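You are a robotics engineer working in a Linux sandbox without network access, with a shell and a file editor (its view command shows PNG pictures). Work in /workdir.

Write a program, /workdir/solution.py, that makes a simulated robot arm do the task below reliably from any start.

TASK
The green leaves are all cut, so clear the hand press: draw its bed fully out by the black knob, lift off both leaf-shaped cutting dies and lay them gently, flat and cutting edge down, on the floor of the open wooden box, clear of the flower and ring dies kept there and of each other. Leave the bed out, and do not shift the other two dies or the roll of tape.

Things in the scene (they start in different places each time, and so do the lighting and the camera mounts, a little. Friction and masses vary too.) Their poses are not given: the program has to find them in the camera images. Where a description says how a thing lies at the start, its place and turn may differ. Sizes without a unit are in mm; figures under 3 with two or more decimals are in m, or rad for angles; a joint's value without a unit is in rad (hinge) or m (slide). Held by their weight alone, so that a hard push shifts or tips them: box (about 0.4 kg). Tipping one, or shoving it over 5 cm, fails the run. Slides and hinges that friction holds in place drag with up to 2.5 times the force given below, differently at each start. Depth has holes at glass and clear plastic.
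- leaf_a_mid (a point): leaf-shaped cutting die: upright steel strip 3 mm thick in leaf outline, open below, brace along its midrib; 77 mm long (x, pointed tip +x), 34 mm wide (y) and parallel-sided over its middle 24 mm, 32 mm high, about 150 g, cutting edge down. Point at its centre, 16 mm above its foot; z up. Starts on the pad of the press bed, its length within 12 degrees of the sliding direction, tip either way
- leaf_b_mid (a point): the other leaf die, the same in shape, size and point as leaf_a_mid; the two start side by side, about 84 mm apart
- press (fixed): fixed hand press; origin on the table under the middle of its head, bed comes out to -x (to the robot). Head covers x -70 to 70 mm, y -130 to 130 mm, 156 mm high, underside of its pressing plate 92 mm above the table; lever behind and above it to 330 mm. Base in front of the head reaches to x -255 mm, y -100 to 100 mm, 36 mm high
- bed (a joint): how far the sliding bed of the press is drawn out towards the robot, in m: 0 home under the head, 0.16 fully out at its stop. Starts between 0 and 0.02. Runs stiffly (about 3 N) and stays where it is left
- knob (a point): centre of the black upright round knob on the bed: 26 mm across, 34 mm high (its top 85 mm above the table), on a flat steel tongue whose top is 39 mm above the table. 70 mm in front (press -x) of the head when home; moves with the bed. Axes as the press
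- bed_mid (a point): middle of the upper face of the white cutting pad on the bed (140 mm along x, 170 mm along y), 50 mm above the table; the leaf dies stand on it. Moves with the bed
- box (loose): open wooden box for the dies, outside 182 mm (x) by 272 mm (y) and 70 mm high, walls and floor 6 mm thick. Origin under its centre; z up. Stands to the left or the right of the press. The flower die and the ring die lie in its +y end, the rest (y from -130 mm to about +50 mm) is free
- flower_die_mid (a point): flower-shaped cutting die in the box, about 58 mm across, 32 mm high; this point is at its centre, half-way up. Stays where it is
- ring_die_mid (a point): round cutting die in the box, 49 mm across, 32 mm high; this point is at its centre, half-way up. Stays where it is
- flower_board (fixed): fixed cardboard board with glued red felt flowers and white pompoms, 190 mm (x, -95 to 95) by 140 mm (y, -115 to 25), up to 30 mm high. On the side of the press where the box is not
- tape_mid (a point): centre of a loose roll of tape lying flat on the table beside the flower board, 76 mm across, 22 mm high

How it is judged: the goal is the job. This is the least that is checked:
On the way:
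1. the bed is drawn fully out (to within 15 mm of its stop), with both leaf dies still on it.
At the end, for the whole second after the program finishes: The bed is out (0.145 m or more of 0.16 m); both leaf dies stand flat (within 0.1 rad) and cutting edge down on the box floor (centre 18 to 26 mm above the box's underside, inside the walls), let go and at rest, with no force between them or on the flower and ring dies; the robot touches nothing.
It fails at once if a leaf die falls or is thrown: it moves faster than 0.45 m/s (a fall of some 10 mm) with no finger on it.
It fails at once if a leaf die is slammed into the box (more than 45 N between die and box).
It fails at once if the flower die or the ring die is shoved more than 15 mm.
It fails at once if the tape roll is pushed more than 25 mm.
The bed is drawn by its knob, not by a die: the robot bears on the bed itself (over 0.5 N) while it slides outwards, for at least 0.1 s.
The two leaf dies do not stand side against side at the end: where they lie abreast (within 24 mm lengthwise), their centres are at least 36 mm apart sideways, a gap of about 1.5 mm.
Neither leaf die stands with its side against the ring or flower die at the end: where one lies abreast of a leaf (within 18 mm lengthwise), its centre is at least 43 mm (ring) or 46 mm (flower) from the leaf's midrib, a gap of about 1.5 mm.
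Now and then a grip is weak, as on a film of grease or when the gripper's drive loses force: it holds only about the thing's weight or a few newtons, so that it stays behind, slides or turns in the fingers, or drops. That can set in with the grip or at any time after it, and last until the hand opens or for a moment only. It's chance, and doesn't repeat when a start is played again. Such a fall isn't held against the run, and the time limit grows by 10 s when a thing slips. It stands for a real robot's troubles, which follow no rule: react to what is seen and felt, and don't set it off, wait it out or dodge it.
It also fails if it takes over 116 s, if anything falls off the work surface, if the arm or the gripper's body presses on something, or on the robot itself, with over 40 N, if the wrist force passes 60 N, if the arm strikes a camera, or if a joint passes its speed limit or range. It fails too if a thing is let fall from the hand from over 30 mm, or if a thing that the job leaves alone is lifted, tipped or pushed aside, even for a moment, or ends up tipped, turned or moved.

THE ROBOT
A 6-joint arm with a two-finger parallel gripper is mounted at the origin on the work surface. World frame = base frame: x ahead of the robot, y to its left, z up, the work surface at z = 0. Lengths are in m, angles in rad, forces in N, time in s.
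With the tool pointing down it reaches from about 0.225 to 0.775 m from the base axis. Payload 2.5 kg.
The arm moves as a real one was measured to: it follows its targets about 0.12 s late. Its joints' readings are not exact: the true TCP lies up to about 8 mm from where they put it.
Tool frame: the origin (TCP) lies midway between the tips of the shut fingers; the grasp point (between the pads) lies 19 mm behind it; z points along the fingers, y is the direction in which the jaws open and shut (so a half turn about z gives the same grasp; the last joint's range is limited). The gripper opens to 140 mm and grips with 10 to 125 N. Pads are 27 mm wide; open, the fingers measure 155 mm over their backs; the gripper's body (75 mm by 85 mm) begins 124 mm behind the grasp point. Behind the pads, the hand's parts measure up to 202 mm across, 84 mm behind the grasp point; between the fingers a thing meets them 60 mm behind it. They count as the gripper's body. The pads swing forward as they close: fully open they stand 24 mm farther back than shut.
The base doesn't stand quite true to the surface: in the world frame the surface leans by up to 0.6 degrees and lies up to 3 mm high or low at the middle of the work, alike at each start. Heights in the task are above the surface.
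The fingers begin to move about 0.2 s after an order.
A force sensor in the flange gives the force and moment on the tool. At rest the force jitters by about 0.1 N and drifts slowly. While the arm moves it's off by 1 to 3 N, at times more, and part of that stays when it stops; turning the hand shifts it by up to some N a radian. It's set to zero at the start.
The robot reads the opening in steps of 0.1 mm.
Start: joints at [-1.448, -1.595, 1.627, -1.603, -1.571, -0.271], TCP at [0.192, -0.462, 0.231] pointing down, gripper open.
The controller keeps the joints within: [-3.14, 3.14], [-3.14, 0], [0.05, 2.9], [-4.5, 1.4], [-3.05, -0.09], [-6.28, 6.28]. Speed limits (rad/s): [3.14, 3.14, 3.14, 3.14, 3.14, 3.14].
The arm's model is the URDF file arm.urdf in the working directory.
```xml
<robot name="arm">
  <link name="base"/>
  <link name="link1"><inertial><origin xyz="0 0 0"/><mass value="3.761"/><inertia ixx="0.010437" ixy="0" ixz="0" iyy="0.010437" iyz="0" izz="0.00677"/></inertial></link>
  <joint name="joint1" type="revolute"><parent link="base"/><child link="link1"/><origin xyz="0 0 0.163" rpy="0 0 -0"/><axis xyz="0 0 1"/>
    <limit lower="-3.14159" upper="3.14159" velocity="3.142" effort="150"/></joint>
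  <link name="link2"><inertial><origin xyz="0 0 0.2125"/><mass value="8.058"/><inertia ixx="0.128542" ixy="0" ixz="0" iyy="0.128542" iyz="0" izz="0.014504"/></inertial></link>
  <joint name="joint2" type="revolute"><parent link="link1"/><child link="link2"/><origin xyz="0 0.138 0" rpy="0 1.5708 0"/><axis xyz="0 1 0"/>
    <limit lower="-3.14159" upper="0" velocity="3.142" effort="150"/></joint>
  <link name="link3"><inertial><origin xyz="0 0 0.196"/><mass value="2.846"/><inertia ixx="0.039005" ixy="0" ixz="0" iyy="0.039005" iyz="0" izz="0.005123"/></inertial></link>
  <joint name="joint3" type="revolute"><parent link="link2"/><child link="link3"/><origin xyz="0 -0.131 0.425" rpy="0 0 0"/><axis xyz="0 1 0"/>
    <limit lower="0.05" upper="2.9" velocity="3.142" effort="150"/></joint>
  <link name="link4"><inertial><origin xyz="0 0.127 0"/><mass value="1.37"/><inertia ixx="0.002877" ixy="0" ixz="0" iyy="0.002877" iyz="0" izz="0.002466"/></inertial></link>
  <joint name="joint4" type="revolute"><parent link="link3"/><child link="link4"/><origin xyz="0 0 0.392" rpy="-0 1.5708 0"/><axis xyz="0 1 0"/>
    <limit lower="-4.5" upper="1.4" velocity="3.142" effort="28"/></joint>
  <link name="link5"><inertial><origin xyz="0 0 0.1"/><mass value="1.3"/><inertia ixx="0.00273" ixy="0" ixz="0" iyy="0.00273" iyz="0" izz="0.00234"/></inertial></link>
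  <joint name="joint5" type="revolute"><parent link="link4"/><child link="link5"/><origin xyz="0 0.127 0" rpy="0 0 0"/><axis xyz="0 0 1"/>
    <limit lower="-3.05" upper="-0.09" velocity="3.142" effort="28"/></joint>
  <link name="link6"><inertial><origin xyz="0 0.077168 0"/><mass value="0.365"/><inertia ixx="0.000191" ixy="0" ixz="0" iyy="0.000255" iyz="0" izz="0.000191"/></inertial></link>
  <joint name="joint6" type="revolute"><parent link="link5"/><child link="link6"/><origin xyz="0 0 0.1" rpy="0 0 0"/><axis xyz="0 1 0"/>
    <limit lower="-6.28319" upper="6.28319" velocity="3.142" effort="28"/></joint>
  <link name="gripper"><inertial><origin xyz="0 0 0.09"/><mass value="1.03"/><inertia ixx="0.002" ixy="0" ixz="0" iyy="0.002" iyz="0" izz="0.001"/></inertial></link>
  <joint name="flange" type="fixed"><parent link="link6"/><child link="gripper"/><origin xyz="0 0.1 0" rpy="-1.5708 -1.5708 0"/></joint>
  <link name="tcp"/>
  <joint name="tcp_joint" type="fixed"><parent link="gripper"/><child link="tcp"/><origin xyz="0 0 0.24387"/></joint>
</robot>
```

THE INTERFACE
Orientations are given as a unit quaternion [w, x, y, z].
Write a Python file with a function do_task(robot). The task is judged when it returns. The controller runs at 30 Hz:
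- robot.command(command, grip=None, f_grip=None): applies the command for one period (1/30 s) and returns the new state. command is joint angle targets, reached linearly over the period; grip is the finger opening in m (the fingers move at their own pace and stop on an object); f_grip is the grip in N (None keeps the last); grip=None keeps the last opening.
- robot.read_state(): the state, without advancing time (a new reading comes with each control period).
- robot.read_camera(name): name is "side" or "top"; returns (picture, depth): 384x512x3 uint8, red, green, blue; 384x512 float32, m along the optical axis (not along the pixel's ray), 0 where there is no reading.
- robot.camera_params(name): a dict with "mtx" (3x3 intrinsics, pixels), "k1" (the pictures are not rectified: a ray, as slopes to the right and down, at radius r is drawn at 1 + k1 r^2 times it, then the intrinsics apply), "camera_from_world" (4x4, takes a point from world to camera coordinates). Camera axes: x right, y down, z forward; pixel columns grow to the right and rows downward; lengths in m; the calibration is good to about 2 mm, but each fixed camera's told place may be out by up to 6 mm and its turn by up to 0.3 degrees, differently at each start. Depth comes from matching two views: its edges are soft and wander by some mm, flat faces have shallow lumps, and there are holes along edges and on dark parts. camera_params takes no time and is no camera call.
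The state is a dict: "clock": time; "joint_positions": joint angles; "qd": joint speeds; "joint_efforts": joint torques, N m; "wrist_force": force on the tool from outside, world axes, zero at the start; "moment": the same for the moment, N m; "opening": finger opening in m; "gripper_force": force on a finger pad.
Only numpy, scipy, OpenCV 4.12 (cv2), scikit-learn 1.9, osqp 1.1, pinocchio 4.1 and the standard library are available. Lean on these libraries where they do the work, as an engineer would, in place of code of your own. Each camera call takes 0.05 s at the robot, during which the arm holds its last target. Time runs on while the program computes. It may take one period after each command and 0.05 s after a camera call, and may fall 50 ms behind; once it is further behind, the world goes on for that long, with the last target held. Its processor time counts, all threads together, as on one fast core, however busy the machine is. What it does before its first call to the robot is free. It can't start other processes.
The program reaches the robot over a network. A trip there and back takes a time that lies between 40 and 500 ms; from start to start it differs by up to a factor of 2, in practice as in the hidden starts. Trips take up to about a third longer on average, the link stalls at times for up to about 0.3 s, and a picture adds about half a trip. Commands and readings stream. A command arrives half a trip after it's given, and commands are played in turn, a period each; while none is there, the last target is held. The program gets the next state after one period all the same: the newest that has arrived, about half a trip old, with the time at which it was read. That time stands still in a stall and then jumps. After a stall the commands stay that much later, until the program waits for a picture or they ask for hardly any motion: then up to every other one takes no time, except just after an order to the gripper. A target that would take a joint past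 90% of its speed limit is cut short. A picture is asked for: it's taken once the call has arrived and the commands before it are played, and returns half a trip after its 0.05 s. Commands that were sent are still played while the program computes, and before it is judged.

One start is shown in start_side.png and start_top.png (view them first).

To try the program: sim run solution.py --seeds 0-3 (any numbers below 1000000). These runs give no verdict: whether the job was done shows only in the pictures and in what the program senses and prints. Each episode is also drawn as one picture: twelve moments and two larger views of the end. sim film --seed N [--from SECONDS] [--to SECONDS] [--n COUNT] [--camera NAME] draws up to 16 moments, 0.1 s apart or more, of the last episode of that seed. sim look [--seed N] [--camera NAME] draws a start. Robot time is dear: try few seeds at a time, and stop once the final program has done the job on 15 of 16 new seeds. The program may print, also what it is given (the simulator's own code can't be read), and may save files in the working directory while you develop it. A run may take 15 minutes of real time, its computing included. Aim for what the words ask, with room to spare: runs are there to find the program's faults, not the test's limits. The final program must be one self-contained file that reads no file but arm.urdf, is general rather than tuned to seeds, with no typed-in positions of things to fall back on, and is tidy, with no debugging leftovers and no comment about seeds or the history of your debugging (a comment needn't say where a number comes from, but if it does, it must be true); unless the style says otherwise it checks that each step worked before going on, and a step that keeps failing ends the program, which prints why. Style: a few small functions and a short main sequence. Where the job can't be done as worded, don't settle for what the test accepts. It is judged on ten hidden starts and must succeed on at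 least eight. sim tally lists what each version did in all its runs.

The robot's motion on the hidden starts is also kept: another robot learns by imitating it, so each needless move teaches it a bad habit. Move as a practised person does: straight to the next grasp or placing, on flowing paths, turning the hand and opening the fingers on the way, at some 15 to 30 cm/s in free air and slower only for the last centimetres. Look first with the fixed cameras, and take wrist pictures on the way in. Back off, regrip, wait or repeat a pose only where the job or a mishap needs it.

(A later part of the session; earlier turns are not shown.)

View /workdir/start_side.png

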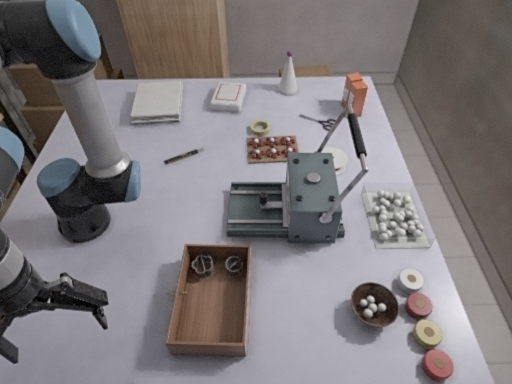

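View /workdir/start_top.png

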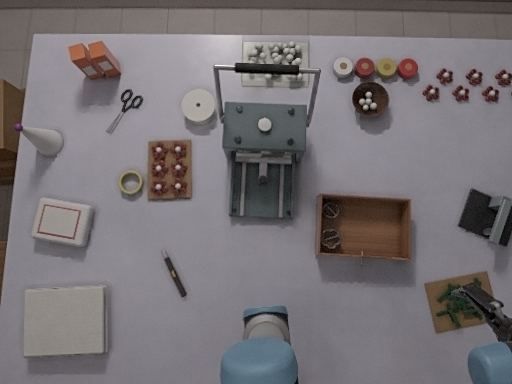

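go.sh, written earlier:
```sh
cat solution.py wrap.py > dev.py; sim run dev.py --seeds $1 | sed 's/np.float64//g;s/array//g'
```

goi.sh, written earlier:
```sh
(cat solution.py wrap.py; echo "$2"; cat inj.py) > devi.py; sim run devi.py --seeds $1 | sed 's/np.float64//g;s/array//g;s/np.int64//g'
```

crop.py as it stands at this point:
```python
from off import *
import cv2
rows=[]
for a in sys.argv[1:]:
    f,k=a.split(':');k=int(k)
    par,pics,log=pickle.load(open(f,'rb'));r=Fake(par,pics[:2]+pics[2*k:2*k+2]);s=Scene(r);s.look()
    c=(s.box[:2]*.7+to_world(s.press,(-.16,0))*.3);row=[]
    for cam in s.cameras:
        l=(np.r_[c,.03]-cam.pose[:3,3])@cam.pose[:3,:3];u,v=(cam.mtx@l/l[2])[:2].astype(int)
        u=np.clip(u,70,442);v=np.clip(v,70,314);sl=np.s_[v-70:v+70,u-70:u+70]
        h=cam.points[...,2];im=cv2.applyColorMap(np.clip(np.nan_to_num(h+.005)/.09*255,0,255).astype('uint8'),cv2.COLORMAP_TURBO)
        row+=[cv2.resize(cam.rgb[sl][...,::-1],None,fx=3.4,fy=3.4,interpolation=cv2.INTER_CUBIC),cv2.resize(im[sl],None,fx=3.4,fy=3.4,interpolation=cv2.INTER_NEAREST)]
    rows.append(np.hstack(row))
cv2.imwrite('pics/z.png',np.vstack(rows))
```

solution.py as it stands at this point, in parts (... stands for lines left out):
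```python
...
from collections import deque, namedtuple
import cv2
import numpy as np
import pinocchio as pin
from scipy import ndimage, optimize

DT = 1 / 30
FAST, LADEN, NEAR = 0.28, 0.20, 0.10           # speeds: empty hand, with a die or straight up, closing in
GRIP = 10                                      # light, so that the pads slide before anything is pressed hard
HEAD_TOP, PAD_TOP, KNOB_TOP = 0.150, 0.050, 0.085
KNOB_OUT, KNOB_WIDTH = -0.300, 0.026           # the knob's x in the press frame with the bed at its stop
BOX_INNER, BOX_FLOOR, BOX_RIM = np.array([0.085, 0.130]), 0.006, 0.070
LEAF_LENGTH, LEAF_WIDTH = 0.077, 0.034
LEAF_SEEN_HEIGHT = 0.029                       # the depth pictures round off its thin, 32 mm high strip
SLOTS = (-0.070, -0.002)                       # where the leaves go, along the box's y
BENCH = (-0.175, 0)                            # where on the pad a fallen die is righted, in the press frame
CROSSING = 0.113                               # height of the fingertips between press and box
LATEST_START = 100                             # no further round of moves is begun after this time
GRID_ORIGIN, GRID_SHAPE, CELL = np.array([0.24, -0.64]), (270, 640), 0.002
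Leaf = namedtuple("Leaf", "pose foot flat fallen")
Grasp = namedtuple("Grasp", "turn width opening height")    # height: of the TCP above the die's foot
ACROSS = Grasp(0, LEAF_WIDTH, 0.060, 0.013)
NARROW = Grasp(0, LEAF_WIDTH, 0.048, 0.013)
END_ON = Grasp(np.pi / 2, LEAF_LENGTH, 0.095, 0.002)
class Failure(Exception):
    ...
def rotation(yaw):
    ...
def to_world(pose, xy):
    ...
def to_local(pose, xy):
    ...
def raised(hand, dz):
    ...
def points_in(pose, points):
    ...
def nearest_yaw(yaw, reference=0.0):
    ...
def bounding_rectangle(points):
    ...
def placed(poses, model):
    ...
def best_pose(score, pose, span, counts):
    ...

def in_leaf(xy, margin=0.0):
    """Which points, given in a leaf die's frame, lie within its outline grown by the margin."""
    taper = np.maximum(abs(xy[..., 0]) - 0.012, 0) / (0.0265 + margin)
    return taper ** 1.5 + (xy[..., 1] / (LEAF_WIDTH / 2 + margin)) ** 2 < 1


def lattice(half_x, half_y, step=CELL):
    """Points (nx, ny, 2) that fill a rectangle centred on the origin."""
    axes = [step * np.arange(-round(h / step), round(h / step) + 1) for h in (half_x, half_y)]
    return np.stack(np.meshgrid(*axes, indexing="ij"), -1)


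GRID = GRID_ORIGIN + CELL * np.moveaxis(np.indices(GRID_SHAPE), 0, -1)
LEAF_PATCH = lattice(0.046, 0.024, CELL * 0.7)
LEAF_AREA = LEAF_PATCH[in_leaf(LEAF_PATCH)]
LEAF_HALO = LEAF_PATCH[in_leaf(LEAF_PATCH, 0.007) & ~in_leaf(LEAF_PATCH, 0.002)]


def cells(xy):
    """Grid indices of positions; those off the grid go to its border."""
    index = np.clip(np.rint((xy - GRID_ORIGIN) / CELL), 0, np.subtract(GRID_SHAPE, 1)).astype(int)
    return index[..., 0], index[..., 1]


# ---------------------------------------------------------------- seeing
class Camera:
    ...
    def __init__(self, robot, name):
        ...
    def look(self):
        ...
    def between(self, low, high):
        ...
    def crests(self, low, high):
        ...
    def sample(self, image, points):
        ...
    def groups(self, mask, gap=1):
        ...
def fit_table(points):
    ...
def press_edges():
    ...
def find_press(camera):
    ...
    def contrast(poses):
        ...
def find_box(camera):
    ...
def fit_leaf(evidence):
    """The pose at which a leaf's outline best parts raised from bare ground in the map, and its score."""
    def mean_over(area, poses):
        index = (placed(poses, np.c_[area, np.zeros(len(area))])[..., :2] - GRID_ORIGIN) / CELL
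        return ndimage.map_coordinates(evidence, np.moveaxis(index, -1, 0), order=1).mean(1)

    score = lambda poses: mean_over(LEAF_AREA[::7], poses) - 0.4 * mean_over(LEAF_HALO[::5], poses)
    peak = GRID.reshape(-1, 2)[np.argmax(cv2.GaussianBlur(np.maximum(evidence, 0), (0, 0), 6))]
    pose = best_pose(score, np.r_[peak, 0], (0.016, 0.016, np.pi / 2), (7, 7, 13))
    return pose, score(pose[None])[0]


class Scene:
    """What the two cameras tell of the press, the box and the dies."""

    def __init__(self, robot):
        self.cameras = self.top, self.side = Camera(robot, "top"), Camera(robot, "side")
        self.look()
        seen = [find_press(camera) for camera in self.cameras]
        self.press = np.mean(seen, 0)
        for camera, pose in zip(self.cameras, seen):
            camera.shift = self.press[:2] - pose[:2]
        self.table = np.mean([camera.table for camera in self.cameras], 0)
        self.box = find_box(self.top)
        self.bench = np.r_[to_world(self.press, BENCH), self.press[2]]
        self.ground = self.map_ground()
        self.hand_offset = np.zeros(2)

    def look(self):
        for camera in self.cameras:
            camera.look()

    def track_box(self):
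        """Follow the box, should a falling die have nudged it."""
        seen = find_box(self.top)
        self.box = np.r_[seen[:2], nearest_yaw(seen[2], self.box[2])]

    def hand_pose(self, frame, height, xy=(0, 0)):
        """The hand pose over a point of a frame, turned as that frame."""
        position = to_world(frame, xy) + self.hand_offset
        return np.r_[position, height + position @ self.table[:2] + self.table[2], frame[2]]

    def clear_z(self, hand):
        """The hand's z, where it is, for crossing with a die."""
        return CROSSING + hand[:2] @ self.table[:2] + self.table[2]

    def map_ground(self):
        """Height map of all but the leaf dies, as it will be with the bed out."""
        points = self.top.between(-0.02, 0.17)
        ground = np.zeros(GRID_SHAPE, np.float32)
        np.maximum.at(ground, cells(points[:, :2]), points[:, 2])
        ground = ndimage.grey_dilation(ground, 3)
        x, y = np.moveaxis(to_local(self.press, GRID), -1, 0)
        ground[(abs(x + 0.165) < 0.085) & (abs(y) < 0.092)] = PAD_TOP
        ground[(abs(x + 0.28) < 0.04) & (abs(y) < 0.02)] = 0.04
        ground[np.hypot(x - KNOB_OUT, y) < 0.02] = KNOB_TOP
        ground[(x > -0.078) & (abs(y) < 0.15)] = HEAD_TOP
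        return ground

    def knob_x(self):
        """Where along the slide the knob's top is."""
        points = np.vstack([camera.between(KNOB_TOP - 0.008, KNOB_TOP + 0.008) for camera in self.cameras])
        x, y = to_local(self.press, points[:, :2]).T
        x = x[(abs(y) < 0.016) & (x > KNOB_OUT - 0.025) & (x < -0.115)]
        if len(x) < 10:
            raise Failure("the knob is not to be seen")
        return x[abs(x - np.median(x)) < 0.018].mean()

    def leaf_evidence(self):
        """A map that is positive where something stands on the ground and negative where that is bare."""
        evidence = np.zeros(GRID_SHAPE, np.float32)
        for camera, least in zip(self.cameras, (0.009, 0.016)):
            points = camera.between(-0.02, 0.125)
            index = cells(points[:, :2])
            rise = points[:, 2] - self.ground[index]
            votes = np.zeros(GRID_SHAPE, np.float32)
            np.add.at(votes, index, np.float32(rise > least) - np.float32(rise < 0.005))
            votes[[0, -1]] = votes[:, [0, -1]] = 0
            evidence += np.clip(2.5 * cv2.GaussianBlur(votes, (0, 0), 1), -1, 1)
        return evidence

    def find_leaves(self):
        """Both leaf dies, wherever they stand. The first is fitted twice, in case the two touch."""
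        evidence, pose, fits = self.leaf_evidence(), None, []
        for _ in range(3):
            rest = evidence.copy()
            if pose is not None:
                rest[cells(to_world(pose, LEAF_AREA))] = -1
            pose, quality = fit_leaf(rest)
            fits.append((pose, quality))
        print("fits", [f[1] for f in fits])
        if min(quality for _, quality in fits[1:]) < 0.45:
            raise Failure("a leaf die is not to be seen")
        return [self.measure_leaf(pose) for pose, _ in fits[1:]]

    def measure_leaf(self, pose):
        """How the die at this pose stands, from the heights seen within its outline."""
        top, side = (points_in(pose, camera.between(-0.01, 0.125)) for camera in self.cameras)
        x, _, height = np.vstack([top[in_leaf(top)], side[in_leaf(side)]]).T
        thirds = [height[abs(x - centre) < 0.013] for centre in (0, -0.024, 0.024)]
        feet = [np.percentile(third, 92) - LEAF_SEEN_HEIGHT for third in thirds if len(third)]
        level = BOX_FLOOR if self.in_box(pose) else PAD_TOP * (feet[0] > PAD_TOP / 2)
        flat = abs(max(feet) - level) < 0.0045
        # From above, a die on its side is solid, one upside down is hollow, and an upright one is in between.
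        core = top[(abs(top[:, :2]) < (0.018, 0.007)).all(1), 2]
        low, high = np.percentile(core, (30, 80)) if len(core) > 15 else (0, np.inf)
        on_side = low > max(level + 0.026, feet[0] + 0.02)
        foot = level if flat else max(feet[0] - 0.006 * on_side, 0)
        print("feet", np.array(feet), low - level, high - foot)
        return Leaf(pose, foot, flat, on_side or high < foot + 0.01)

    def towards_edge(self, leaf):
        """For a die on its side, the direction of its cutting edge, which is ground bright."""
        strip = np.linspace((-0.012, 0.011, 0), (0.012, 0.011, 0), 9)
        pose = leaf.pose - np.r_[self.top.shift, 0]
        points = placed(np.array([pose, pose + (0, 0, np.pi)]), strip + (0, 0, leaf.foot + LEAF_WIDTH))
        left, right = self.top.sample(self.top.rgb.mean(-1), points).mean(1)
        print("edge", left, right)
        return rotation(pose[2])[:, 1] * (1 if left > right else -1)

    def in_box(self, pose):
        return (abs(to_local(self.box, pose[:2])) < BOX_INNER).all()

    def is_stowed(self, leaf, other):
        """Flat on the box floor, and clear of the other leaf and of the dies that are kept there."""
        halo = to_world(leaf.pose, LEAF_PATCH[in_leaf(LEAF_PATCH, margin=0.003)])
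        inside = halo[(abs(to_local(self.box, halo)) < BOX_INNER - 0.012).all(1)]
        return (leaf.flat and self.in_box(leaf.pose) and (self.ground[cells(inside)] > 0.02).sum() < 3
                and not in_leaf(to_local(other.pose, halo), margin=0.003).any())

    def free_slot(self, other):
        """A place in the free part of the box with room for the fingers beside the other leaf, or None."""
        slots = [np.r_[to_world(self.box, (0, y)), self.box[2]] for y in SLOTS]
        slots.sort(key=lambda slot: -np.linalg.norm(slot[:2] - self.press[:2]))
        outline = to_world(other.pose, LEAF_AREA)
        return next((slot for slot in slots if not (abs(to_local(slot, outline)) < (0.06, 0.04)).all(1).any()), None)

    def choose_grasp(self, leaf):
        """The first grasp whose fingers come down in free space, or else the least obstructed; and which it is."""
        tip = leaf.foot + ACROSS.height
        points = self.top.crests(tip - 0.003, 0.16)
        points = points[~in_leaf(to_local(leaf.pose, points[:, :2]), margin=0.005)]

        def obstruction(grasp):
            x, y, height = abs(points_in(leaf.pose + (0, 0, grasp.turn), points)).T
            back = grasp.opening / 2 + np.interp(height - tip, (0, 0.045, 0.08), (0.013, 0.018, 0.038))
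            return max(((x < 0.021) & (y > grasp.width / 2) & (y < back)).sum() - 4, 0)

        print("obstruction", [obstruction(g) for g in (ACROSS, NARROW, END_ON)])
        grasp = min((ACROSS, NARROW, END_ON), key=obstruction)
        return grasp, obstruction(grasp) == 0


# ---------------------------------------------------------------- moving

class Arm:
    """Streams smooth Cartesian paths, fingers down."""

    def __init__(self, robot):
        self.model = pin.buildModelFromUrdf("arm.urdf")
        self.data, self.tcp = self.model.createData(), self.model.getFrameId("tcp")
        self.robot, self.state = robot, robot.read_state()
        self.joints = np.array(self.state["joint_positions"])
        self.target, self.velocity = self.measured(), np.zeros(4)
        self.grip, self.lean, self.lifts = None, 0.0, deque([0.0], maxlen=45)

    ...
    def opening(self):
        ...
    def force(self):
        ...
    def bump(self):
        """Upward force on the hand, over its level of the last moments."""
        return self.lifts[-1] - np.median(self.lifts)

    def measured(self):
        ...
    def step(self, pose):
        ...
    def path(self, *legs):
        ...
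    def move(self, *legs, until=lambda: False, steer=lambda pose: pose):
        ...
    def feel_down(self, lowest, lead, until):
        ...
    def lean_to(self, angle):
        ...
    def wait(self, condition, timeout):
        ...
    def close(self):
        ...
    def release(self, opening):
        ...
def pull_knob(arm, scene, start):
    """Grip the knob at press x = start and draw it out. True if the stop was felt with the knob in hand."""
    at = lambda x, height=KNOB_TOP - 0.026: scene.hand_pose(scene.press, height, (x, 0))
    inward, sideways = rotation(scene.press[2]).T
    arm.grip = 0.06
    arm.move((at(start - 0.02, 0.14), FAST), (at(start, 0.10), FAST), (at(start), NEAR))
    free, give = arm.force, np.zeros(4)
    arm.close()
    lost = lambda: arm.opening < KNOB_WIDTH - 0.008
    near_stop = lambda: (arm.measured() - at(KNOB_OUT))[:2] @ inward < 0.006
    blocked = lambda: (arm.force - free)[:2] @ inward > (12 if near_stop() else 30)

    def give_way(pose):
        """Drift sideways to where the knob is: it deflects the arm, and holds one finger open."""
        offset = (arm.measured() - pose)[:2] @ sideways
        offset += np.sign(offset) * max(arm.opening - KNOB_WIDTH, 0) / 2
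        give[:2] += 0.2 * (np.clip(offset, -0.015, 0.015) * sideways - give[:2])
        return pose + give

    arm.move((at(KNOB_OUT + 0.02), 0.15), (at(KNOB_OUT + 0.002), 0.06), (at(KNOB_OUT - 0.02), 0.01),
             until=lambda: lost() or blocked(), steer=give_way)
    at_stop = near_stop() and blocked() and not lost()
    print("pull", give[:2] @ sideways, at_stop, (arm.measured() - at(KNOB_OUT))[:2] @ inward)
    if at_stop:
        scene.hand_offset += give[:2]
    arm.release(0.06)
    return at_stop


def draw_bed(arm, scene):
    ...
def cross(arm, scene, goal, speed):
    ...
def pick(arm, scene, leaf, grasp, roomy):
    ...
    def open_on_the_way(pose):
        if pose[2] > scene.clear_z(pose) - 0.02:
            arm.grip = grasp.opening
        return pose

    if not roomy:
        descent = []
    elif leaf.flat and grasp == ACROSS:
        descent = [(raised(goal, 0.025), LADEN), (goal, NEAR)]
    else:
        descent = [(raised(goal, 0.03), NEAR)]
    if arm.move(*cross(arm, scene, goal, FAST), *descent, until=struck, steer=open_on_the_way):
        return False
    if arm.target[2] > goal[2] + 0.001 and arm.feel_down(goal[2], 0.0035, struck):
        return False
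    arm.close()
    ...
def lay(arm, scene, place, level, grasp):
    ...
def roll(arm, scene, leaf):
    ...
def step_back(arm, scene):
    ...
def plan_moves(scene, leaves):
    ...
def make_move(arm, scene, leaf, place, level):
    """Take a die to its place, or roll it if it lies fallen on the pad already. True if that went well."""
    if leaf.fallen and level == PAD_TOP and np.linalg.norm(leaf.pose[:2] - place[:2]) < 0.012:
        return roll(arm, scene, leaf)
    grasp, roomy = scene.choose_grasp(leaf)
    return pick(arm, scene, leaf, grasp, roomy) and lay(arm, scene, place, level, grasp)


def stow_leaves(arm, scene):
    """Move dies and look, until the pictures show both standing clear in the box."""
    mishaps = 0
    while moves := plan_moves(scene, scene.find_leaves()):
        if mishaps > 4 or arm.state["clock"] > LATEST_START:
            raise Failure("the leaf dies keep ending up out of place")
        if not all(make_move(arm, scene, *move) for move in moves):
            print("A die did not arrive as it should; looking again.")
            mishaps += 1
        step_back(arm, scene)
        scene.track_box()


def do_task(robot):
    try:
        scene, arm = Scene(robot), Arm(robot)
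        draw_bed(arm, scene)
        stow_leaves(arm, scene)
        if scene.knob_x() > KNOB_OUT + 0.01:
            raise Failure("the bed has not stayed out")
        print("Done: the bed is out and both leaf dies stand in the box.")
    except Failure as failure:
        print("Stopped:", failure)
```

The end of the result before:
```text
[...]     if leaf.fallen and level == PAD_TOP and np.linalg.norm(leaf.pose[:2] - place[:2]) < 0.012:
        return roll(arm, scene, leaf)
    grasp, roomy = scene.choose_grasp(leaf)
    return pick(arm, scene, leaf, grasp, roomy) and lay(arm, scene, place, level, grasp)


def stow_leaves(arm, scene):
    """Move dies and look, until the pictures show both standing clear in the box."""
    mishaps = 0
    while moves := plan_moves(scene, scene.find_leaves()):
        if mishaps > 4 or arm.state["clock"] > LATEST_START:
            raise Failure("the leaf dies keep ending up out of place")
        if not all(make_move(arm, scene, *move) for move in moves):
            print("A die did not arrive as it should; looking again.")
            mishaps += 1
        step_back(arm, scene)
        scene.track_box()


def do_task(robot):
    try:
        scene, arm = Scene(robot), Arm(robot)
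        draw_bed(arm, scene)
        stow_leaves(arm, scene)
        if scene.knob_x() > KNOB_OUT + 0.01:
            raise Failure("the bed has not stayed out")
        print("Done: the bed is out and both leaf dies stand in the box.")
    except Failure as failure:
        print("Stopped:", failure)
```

```bash
cd /workdir; cp solution.py v3.py; python3 - <<'E'
import re
s=open('solution.py').read()
def rep(a,b):
    global s
    assert s.count(a)==1,(s.count(a),a)
    s=s.replace(a,b)
s=re.sub(r'\n *print\("(fits|feet|edge|obstruction|pull|grip|place|rollgrip)".*','',s)
s=re.sub(r'\n *print\(\[\(to_local.*','',s)
s=re.sub(r'        arm.wait\(lambda: False, 0.8\)\n.*\n','''        arm.move((raised(goal, 0.008), NEAR))
        arm.feel_down(goal[2] - 0.014, 0.002, lambda: arm.bump > 4)
''',s)
rep("BOX_INNER, BOX_FLOOR, BOX_RIM = np.array([0.085, 0.130]), 0.006, 0.070","BOX_INNER = np.array([0.085, 0.130])           # half sizes\nBOX_FLOOR = 0.006")
rep('''GRIP = 10                                      # light, so that the pads slide before anything is pressed hard''',
    '''GRIP = 10                                      # ample for a die, and gentle on the knob when off centre''')
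a=s.index('def lattice');b=s.index('def cells')
s=s[:a]+'''GRID = GRID_ORIGIN + CELL * np.moveaxis(np.indices(GRID_SHAPE), 0, -1)
LEAF_PATCH = 0.7 * CELL * np.moveaxis(np.mgrid[-33:34, -17:18], 0, -1)
LEAF_AREA = LEAF_PATCH[in_leaf(LEAF_PATCH)]
LEAF_HALO = LEAF_PATCH[in_leaf(LEAF_PATCH, 0.007) & ~in_leaf(LEAF_PATCH, 0.002)]


'''+s[b:]
rep('''"""The first grasp whose fingers come down in free space, or else the least obstructed; and which it is."""''','''"""The least obstructed grasp, and whether its fingers come down in free space."""''')
rep('''    arm.close()
    if arm.opening < 0.005:''','''    arm.close()                                # fingers that have lost the die meet
    if arm.opening < 0.005:''')
rep('''def stow_leaves(arm, scene):
    """Move dies and look, until the pictures show both standing clear in the box."""
    mishaps = 0
    while moves := plan_moves(scene, scene.find_leaves()):''','''def stow_leaves(arm, scene):
    """Move dies and look, until the pictures show both standing clear in the box. Returns them as seen."""
    mishaps, leaves = 0, scene.find_leaves()
    while moves := plan_moves(scene, leaves):''')
rep('''        scene.track_box()

''','''        scene.track_box()
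        leaves = scene.find_leaves()
    return leaves

''')
rep("        stow_leaves(arm, scene)\n","        leaves = stow_leaves(arm, scene)\n")
rep('''        print("Done: the bed is out and both leaf dies stand in the box.")''','''        places = [np.rint(1000 * to_local(scene.box, leaf.pose[:2])).tolist() for leaf in leaves]
        print(f"Done: the bed is out and the leaf dies stand in the box, at {places[0]} and {places[1]} mm.")''')
rep('''        evidence, pose, fits = self.leaf_evidence(), None, []
        for _ in range(3):
            rest = evidence.copy()
            if pose is not None:
                rest[cells(to_world(pose, LEAF_AREA))] = -1
            pose, quality = fit_leaf(rest)
            fits.append((pose, quality))
        if min(quality for _, quality in fits[1:]) < 0.45:
            raise Failure("a leaf die is not to be seen")
        return [self.measure_leaf(pose) for pose, _ in fits[1:]]
''','''        evidence, leaves = self.leaf_evidence(), []
        pose, _ = fit_leaf(evidence)
        for _ in range(2):
            rest = evidence.copy()
            rest[cells(to_world(pose, LEAF_AREA))] = -1
            pose, score = fit_leaf(rest)
            if score < 0.45:
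                raise Failure("a leaf die is not to be seen")
            leaves.append(self.measure_leaf(pose))
        return leaves
''')
rep('''"""Streams smooth Cartesian paths, fingers down."""''','''"""Streams smooth Cartesian paths, and reads the hand's pose, force and opening."""''')
rep("self.grip, self.lean, self.lifts = None, 0.0, deque([0.0], maxlen=45)","self.grip, self.lean = None, 0.0\n        self.recent_fz = deque([0.0], maxlen=45)")
s=s.replace("self.lifts","self.recent_fz")
open('solution.py','w').write(s)
E
grep -n 'print' solution.py; sed -n 245,385p solution.py; awk 'length>120' solution.py; sim run solution.py --seeds 100-107
```

```text
507:        print("The stop was not felt; looking for the knob again.")
637:            print("A die did not arrive as it should; looking again.")
653:        print(f"Done: the bed is out and the leaf dies stand in the box, at {places[0]} and {places[1]} mm.")
655:        print("Stopped:", failure)
            camera.look()

    def track_box(self):
        """Follow the box, should a falling die have nudged it."""
        seen = find_box(self.top)
        self.box = np.r_[seen[:2], nearest_yaw(seen[2], self.box[2])]

    def hand_pose(self, frame, height, xy=(0, 0)):
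        """The hand pose over a point of a frame, turned as that frame."""
        position = to_world(frame, xy) + self.hand_offset
        return np.r_[position, height + position @ self.table[:2] + self.table[2], frame[2]]

    def clear_z(self, hand):
        """The hand's z, where it is, for crossing with a die."""
        return CROSSING + hand[:2] @ self.table[:2] + self.table[2]

    def map_ground(self):
        """Height map of all but the leaf dies, as it will be with the bed out."""
        points = self.top.between(-0.02, 0.17)
        ground = np.zeros(GRID_SHAPE, np.float32)
        np.maximum.at(ground, cells(points[:, :2]), points[:, 2])
        ground = ndimage.grey_dilation(ground, 3)
        x, y = np.moveaxis(to_local(self.press, GRID), -1, 0)
        ground[(abs(x + 0.165) < 0.085) & (abs(y) < 0.092)] = PAD_TOP
        ground[(abs(x + 0.28) < 0.04) & (abs(y) < 0.02)] = 0.04
        ground[np.hypot(x - KNOB_OUT, y) < 0.02] = KNOB_TOP
        ground[(x > -0.078) & (abs(y) < 0.15)] = HEAD_TOP
        return ground

    def knob_x(self):
        """Where along the slide the knob's top is."""
        points = np.vstack([camera.between(KNOB_TOP - 0.008, KNOB_TOP + 0.008) for camera in self.cameras])
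        x, y = to_local(self.press, points[:, :2]).T
        x = x[(abs(y) < 0.016) & (x > KNOB_OUT - 0.025) & (x < -0.115)]
        if len(x) < 10:
            raise Failure("the knob is not to be seen")
        return x[abs(x - np.median(x)) < 0.018].mean()

    def leaf_evidence(self):
        """A map that is positive where something stands on the ground and negative where that is bare."""
        evidence = np.zeros(GRID_SHAPE, np.float32)
        for camera, least in zip(self.cameras, (0.009, 0.016)):
            points = camera.between(-0.02, 0.125)
            index = cells(points[:, :2])
            rise = points[:, 2] - self.ground[index]
            votes = np.zeros(GRID_SHAPE, np.float32)
            np.add.at(votes, index, np.float32(rise > least) - np.float32(rise < 0.005))
            votes[[0, -1]] = votes[:, [0, -1]] = 0
            evidence += np.clip(2.5 * cv2.GaussianBlur(votes, (0, 0), 1), -1, 1)
        return evidence

    def find_leaves(self):
        """Both leaf dies, wherever they stand. The first is fitted twice, in case the two touch."""
        evidence, leaves = self.leaf_evidence(), []
        pose, _ = fit_leaf(evidence)
        for _ in range(2):
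            rest = evidence.copy()
            rest[cells(to_world(pose, LEAF_AREA))] = -1
            pose, score = fit_leaf(rest)
            if score < 0.45:
                raise Failure("a leaf die is not to be seen")
            leaves.append(self.measure_leaf(pose))
        return leaves

    def measure_leaf(self, pose):
        """How the die at this pose stands, from the heights seen within its outline."""
        top, side = (points_in(pose, camera.between(-0.01, 0.125)) for camera in self.cameras)
        x, _, height = np.vstack([top[in_leaf(top)], side[in_leaf(side)]]).T
        thirds = [height[abs(x - centre) < 0.013] for centre in (0, -0.024, 0.024)]
        feet = [np.percentile(third, 92) - LEAF_SEEN_HEIGHT for third in thirds if len(third)]
        level = BOX_FLOOR if self.in_box(pose) else PAD_TOP * (feet[0] > PAD_TOP / 2)
        flat = abs(max(feet) - level) < 0.0045
        # From above, a die on its side is solid, one upside down is hollow, and an upright one is in between.
        core = top[(abs(top[:, :2]) < (0.018, 0.007)).all(1), 2]
        low, high = np.percentile(core, (30, 80)) if len(core) > 15 else (0, np.inf)
        on_side = low > max(level + 0.026, feet[0] + 0.02)
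        foot = level if flat else max(feet[0] - 0.006 * on_side, 0)
        return Leaf(pose, foot, flat, on_side or high < foot + 0.01)

    def towards_edge(self, leaf):
        """For a die on its side, the direction of its cutting edge, which is ground bright."""
        strip = np.linspace((-0.012, 0.011, 0), (0.012, 0.011, 0), 9)
        pose = leaf.pose - np.r_[self.top.shift, 0]
        points = placed(np.array([pose, pose + (0, 0, np.pi)]), strip + (0, 0, leaf.foot + LEAF_WIDTH))
        left, right = self.top.sample(self.top.rgb.mean(-1), points).mean(1)
        return rotation(pose[2])[:, 1] * (1 if left > right else -1)

    def in_box(self, pose):
        return (abs(to_local(self.box, pose[:2])) < BOX_INNER).all()

    def is_stowed(self, leaf, other):
        """Flat on the box floor, and clear of the other leaf and of the dies that are kept there."""
        halo = to_world(leaf.pose, LEAF_PATCH[in_leaf(LEAF_PATCH, margin=0.003)])
        inside = halo[(abs(to_local(self.box, halo)) < BOX_INNER - 0.012).all(1)]
        return (leaf.flat and self.in_box(leaf.pose) and (self.ground[cells(inside)] > 0.02).sum() < 3
                and not in_leaf(to_local(other.pose, halo), margin=0.003).any())

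    def free_slot(self, other):
        """A place in the free part of the box with room for the fingers beside the other leaf, or None."""
        slots = [np.r_[to_world(self.box, (0, y)), self.box[2]] for y in SLOTS]
        slots.sort(key=lambda slot: -np.linalg.norm(slot[:2] - self.press[:2]))
        outline = to_world(other.pose, LEAF_AREA)
        return next((slot for slot in slots if not (abs(to_local(slot, outline)) < (0.06, 0.04)).all(1).any()), None)

    def choose_grasp(self, leaf):
        """The least obstructed grasp, and whether its fingers come down in free space."""
        tip = leaf.foot + ACROSS.height
        points = self.top.crests(tip - 0.003, 0.16)
        points = points[~in_leaf(to_local(leaf.pose, points[:, :2]), margin=0.005)]

        def obstruction(grasp):
            x, y, height = abs(points_in(leaf.pose + (0, 0, grasp.turn), points)).T
            back = grasp.opening / 2 + np.interp(height - tip, (0, 0.045, 0.08), (0.013, 0.018, 0.038))
            return max(((x < 0.021) & (y > grasp.width / 2) & (y < back)).sum() - 4, 0)

        grasp = min((ACROSS, NARROW, END_ON), key=obstruction)
        return grasp, obstruction(grasp) == 0


# ---------------------------------------------------------------- moving

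class Arm:
    """Streams smooth Cartesian paths, and reads the hand's pose, force and opening."""

    def __init__(self, robot):
        self.model = pin.buildModelFromUrdf("arm.urdf")
        self.data, self.tcp = self.model.createData(), self.model.getFrameId("tcp")
        self.robot, self.state = robot, robot.read_state()
        self.joints = np.array(self.state["joint_positions"])
        self.target, self.velocity = self.measured(), np.zeros(4)
        self.grip, self.lean = None, 0.0
        self.recent_fz = deque([0.0], maxlen=45)

    @property
    def opening(self):
        return self.state["opening"]

    @property
    def force(self):
        return np.array(self.state["wrist_force"])

seed 100: ran (26.85 s, 0.96 s of it while the program computed)
  peaks (forces smoothed over 0.04 s; joint_speed as a share of its limit): {'wrist_N': 20.58, 'joint_speed': 0.23}
  printed:
    Done: the bed is out and the leaf dies stand in the box, at [3.0, -65.0] and [-2.0, -1.0] mm.
seed 101: ran (28.04 s, 0.4 s of it while the program computed)
  peaks (forces smoothed over 0.04 s; joint_speed as a share of its limit): {'wrist_N': 19.92, 'joint_speed': 0.22}
  printed:
    Done: the bed is out and the leaf dies stand in the box, at [-2.0, -5.0] and [-2.0, -73.0] mm.
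seed 102: ran (30.37 s, 0.44 s of it while the program computed)
  peaks (forces smoothed over 0.04 s; joint_speed as a share of its limit): {'wrist_N': 19.81, 'joint_speed': 0.24}
  printed:
    Done: the bed is out and the leaf dies stand in the box, at [-5.0, -4.0] and [-4.0, -72.0] mm.
seed 103: ran (28.17 s, 0.47 s of it while the program computed)
  peaks (forces smoothed over 0.04 s; joint_speed as a share of its limit): {'wrist_N': 20.27, 'joint_speed': 0.23}
  printed:
    Done: the bed is out and the leaf dies stand in the box, at [-4.0, -4.0] and [-4.0, -72.0] mm.
seed 104: ran (27.19 s, 0.25 s of it while the program computed)
  peaks (forces smoothed over 0.04 s; joint_speed as a share of its limit): {'wrist_N': 21.22, 'joint_speed': 0.22}
  printed:
    Done: the bed is out and the leaf dies stand in the box, at [1.0, -66.0] and [1.0, 4.0] mm.
seed 105: ran (28.84 s, 0.53 s of it while the program computed)
  peaks (forces smoothed over 0.04 s; joint_speed as a share of its limit): {'wrist_N': 24.36, 'joint_speed': 0.22}
  printed:
    Done: the bed is out and the leaf dies stand in the box, at [3.0, -67.0] and [4.0, 1.0] mm.
seed 106: ran (27.91 s, 0.52 s of it while the program computed)
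  peaks (forces smoothed over 0.04 s; joint_speed as a share of its limit): {'wrist_N': 23.49, 'joint_speed': 0.21}
  printed:
    Done: the bed is out and the leaf dies stand in the box, at [3.0, 4.0] and [-0.0, -66.0] mm.
seed 107: ran (31.85 s, 0.7 s of it while the program computed)
  peaks (forces smoothed over 0.04 s; joint_speed as a share of its limit): {'wrist_N': 20.88, 'joint_speed': 0.22}
  printed:
    Done: the bed is out and the leaf dies stand in the box, at [-4.0, -72.0] and [-4.0, -3.0] mm.
seed 100 drawn, picture: /workdir/pics/film_48_100.png
seed 101 drawn, picture: /workdir/pics/film_48_101.png
seed 102 drawn, picture: /workdir/pics/film_48_102.png
seed 103 drawn, picture: /workdir/pics/film_48_103.png
seed 104 drawn, picture: /workdir/pics/film_48_104.png
seed 105 drawn, picture: /workdir/pics/film_48_105.png
seed 106 drawn, picture: /workdir/pics/film_48_106.png
seed 107 drawn, picture: /workdir/pics/film_48_107.png
8 run
```

```bash
cd /workdir; sim run solution.py --seeds 108-115 | grep -v drawn; python3 - <<'E'
import cv2,glob,numpy as np,os
T=[]
for s in range(100,116):
    f=max(glob.glob(f'pics/film_*_{s}.png'),key=os.path.getmtime);im=cv2.imread(f)[675:,:600][110:350,60:590]
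    im=cv2.resize(im,None,fx=1.25,fy=1.25,interpolation=cv2.INTER_CUBIC);cv2.putText(im,str(s),(5,20),0,.7,(0,255,255),2);T.append(im)
T+=[T[0]*0]*2
cv2.imwrite('pics/z.png',np.vstack([np.hstack(T[i:i+3]) for i in range(0,18,3)]))
E
```

View /workdir/pics/z.png

```text
seed 108: ran (36.58 s, 0.68 s of it while the program computed)
  peaks (forces smoothed over 0.04 s; joint_speed as a share of its limit): {'wrist_N': 20.74, 'joint_speed': 0.26}
  printed:
    A die did not arrive as it should; looking again.
    Done: the bed is out and the leaf dies stand in the box, at [-6.0, -71.0] and [-3.0, -3.0] mm.
seed 109: ran (27.46 s, 0.63 s of it while the program computed)
  peaks (forces smoothed over 0.04 s; joint_speed as a share of its limit): {'wrist_N': 20.38, 'joint_speed': 0.22}
  printed:
    Done: the bed is out and the leaf dies stand in the box, at [2.0, -1.0] and [2.0, -67.0] mm.
seed 110: ran (26.87 s, 0.55 s of it while the program computed)
  peaks (forces smoothed over 0.04 s; joint_speed as a share of its limit): {'wrist_N': 21.06, 'joint_speed': 0.22}
  printed:
    Done: the bed is out and the leaf dies stand in the box, at [2.0, 0.0] and [4.0, -68.0] mm.
seed 111: ran (28.37 s, 0.62 s of it while the program computed)
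  peaks (forces smoothed over 0.04 s; joint_speed as a share of its limit): {'wrist_N': 23.71, 'joint_speed': 0.23}
  printed:
    Done: the bed is out and the leaf dies stand in the box, at [-3.0, -70.0] and [-3.0, -5.0] mm.
seed 112: ran (27.85 s, 0.44 s of it while the program computed)
  peaks (forces smoothed over 0.04 s; joint_speed as a share of its limit): {'wrist_N': 22.83, 'joint_speed': 0.24}
  printed:
    Done: the bed is out and the leaf dies stand in the box, at [-2.0, -74.0] and [-2.0, -7.0] mm.
seed 113: ran (26.32 s, 0.43 s of it while the program computed)
  peaks (forces smoothed over 0.04 s; joint_speed as a share of its limit): {'wrist_N': 22.29, 'joint_speed': 0.26}
  printed:
    Done: the bed is out and the leaf dies stand in the box, at [4.0, 1.0] and [3.0, -67.0] mm.
seed 114: ran (27.12 s, 0.68 s of it while the program computed)
  peaks (forces smoothed over 0.04 s; joint_speed as a share of its limit): {'wrist_N': 20.88, 'joint_speed': 0.25}
  printed:
    Done: the bed is out and the leaf dies stand in the box, at [-3.0, -73.0] and [-2.0, -4.0] mm.
seed 115: ran (27.59 s, 0.2 s of it while the program computed)
  peaks (forces smoothed over 0.04 s; joint_speed as a share of its limit): {'wrist_N': 22.27, 'joint_speed': 0.26}
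  printed:
    Done: the bed is out and the leaf dies stand in the box, at [-3.0, -5.0] and [-2.0, -71.0] mm.
8 run
```

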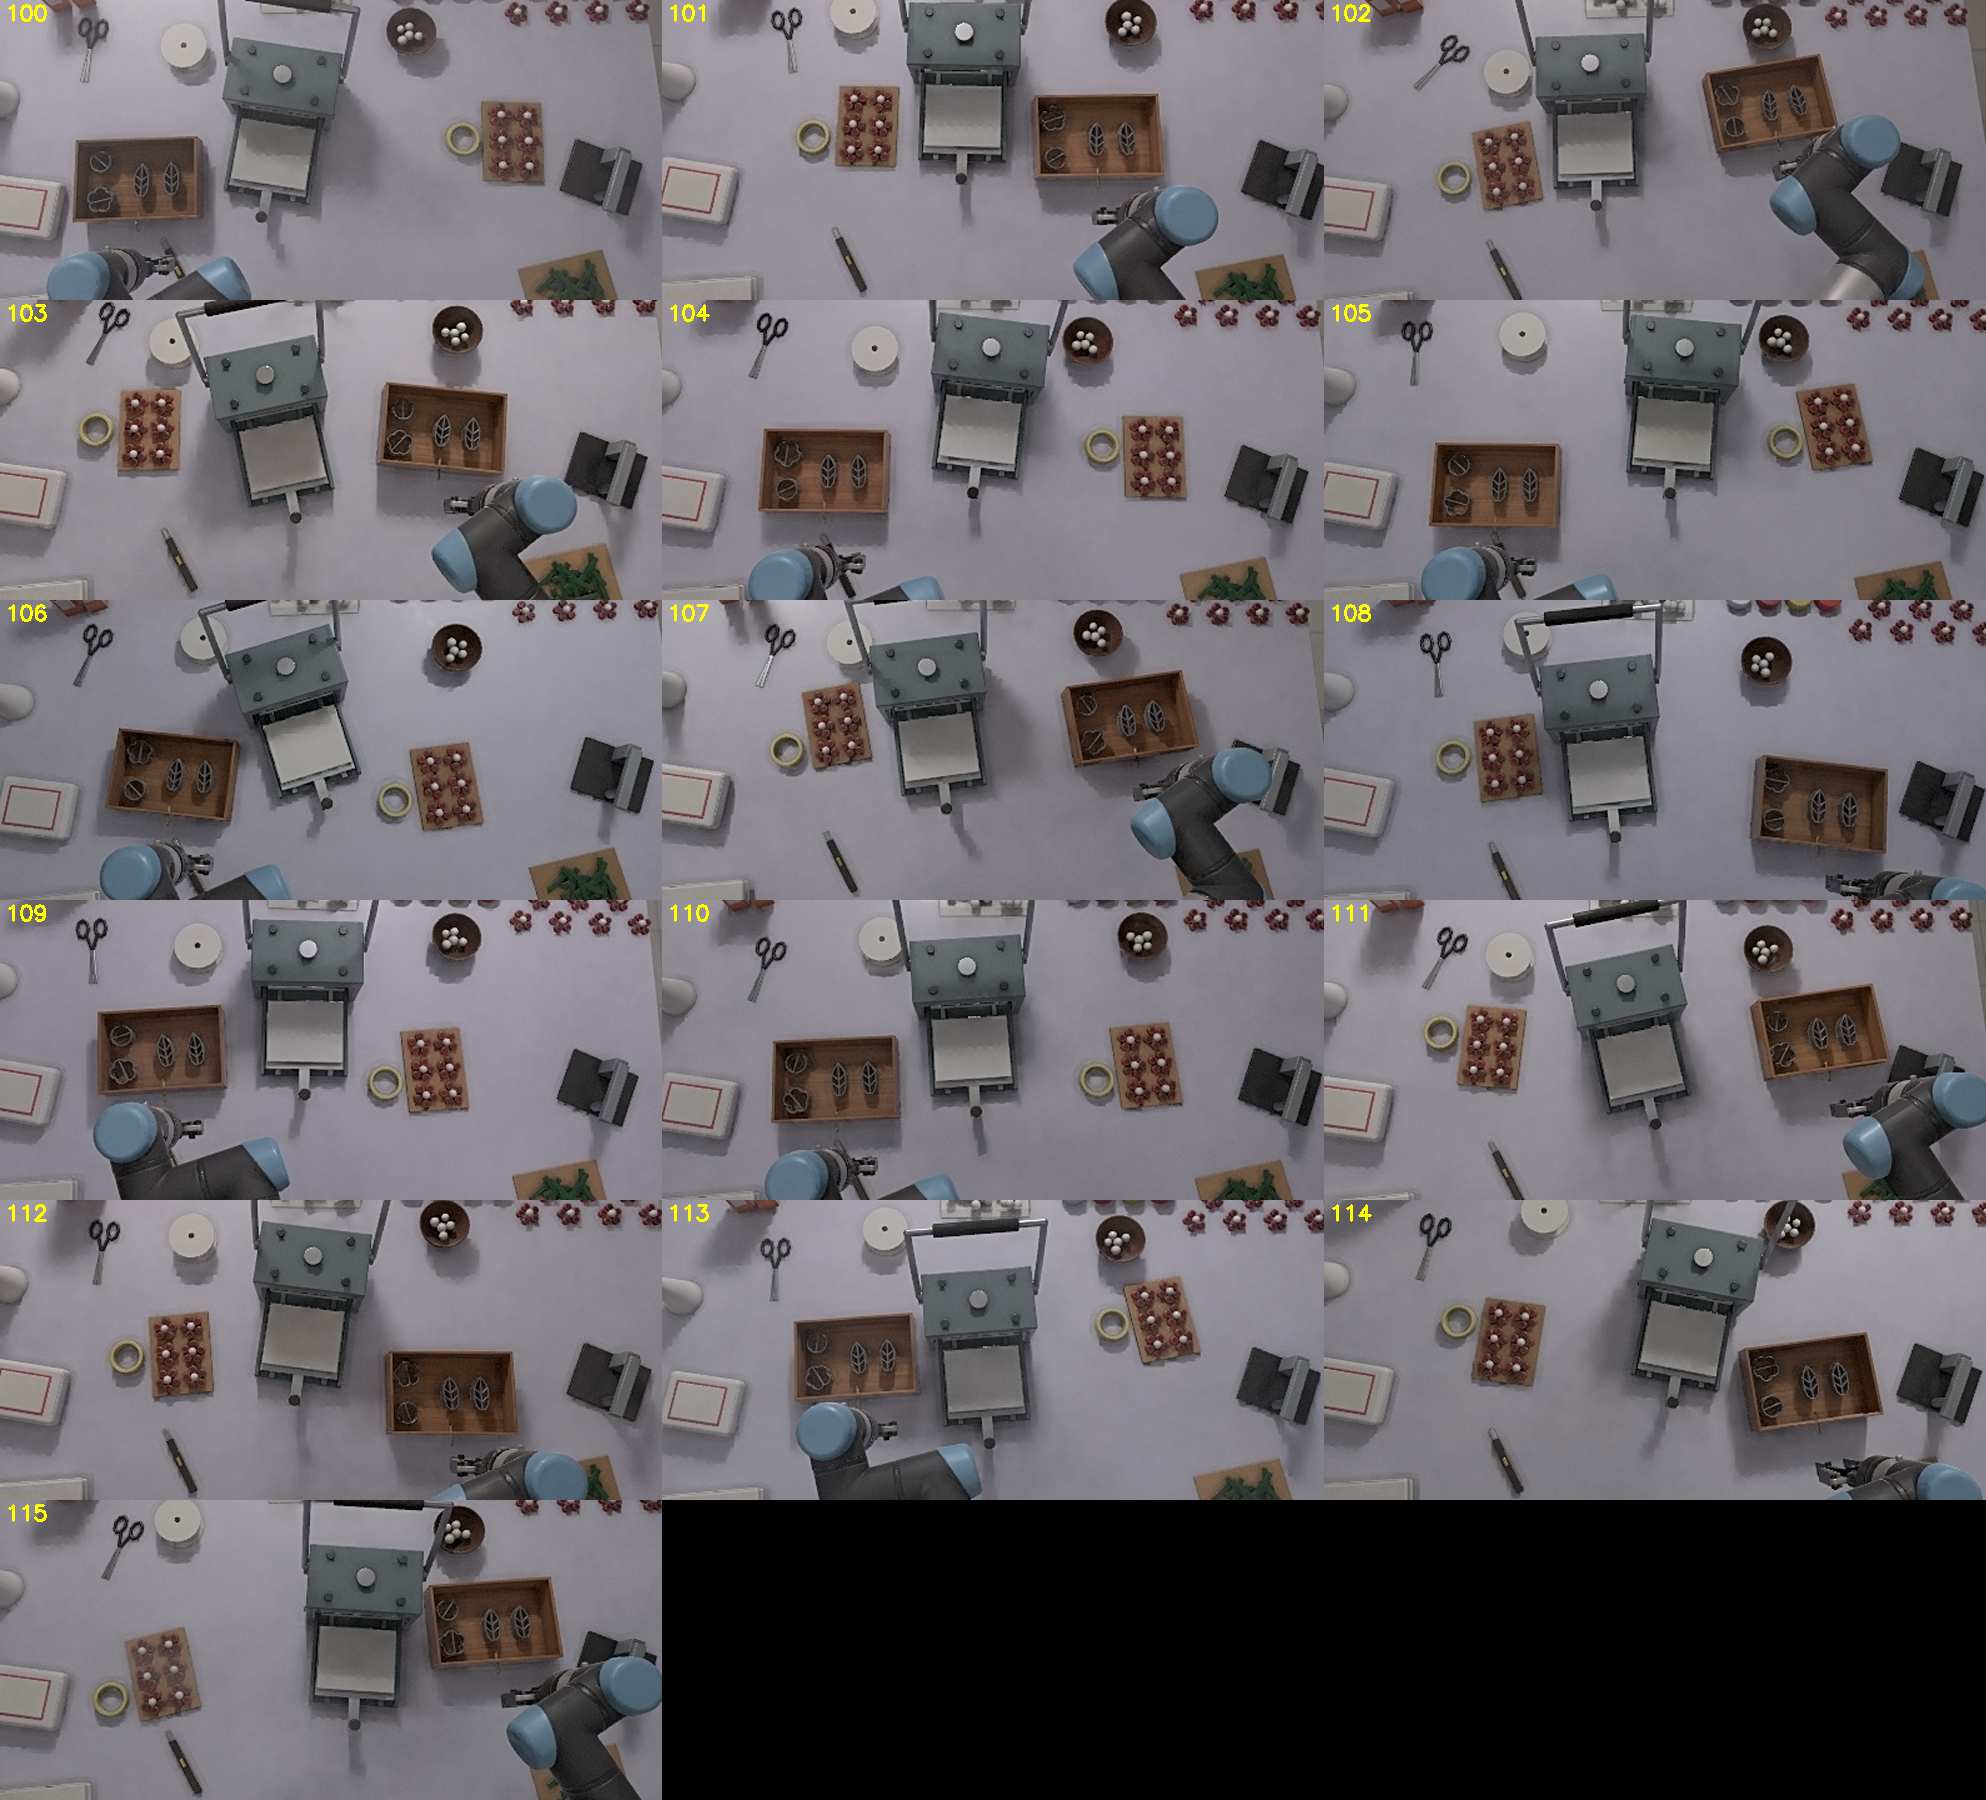

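```bash
cd /workdir; mkdir -p dev && mv an.py crop.py dev.py devi.py ex.py go.sh goi.sh grab.py inj.py lg.py mot.py o.txt off*.py per.py pk.py t?.py v*.py wrap.py x.py yw.py d dev/; rm -rf __pycache__; ls; sim tally | tail -8; cp $(ls -t pics/film_*_108.png | head -1) pics/z.png
```

View /workdir/pics/z.png

```text
arm.urdf
dev
pics
solution.py
start_side.png
start_top.png
version 4, devi.py: 6 runs, on seeds 10-15; peak wrist force 62 N, highest fall 81 mm, largest shift of a thing to be left alone 21 mm
version 5, dev.py: 8 runs, on seeds 20-27; peak wrist force 35 N, highest fall 0 mm, largest shift of a thing to be left alone 0 mm
version 6, devi.py: 2 runs, on seeds 30-31; peak wrist force 21 N, highest fall 0 mm, largest shift of a thing to be left alone 0 mm
version 7, devi.py: 6 runs, on seeds 32-37; peak wrist force 66 N, highest fall 74 mm, largest shift of a thing to be left alone 0 mm
version 8, devi.py: 1 runs, on seeds 34; peak wrist force 22 N, highest fall 60 mm, largest shift of a thing to be left alone 0 mm
version 9, devi.py: 2 runs, on seeds 12-13; peak wrist force 21 N, highest fall 71 mm, largest shift of a thing to be left alone 0 mm
version 10, devi.py: 1 runs, on seeds 34; peak wrist force 20 N, highest fall 58 mm, largest shift of a thing to be left alone 0 mm
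version 11, solution.py as it stands: 16 runs, on seeds 100-115; peak wrist force 24 N, highest fall 0 mm, largest shift of a thing to be left alone 0 mm
```

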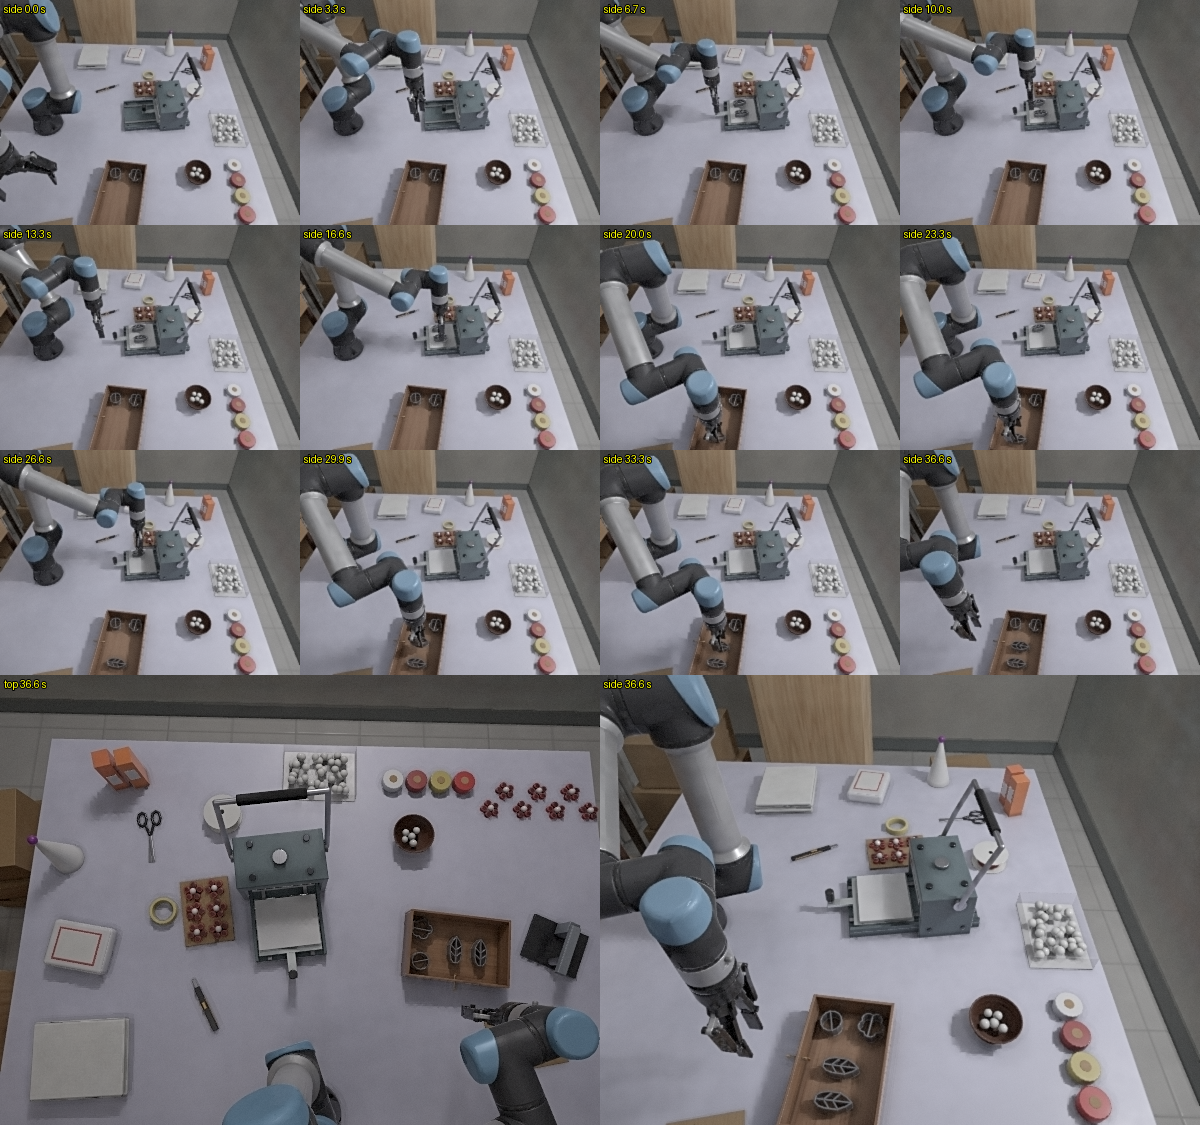

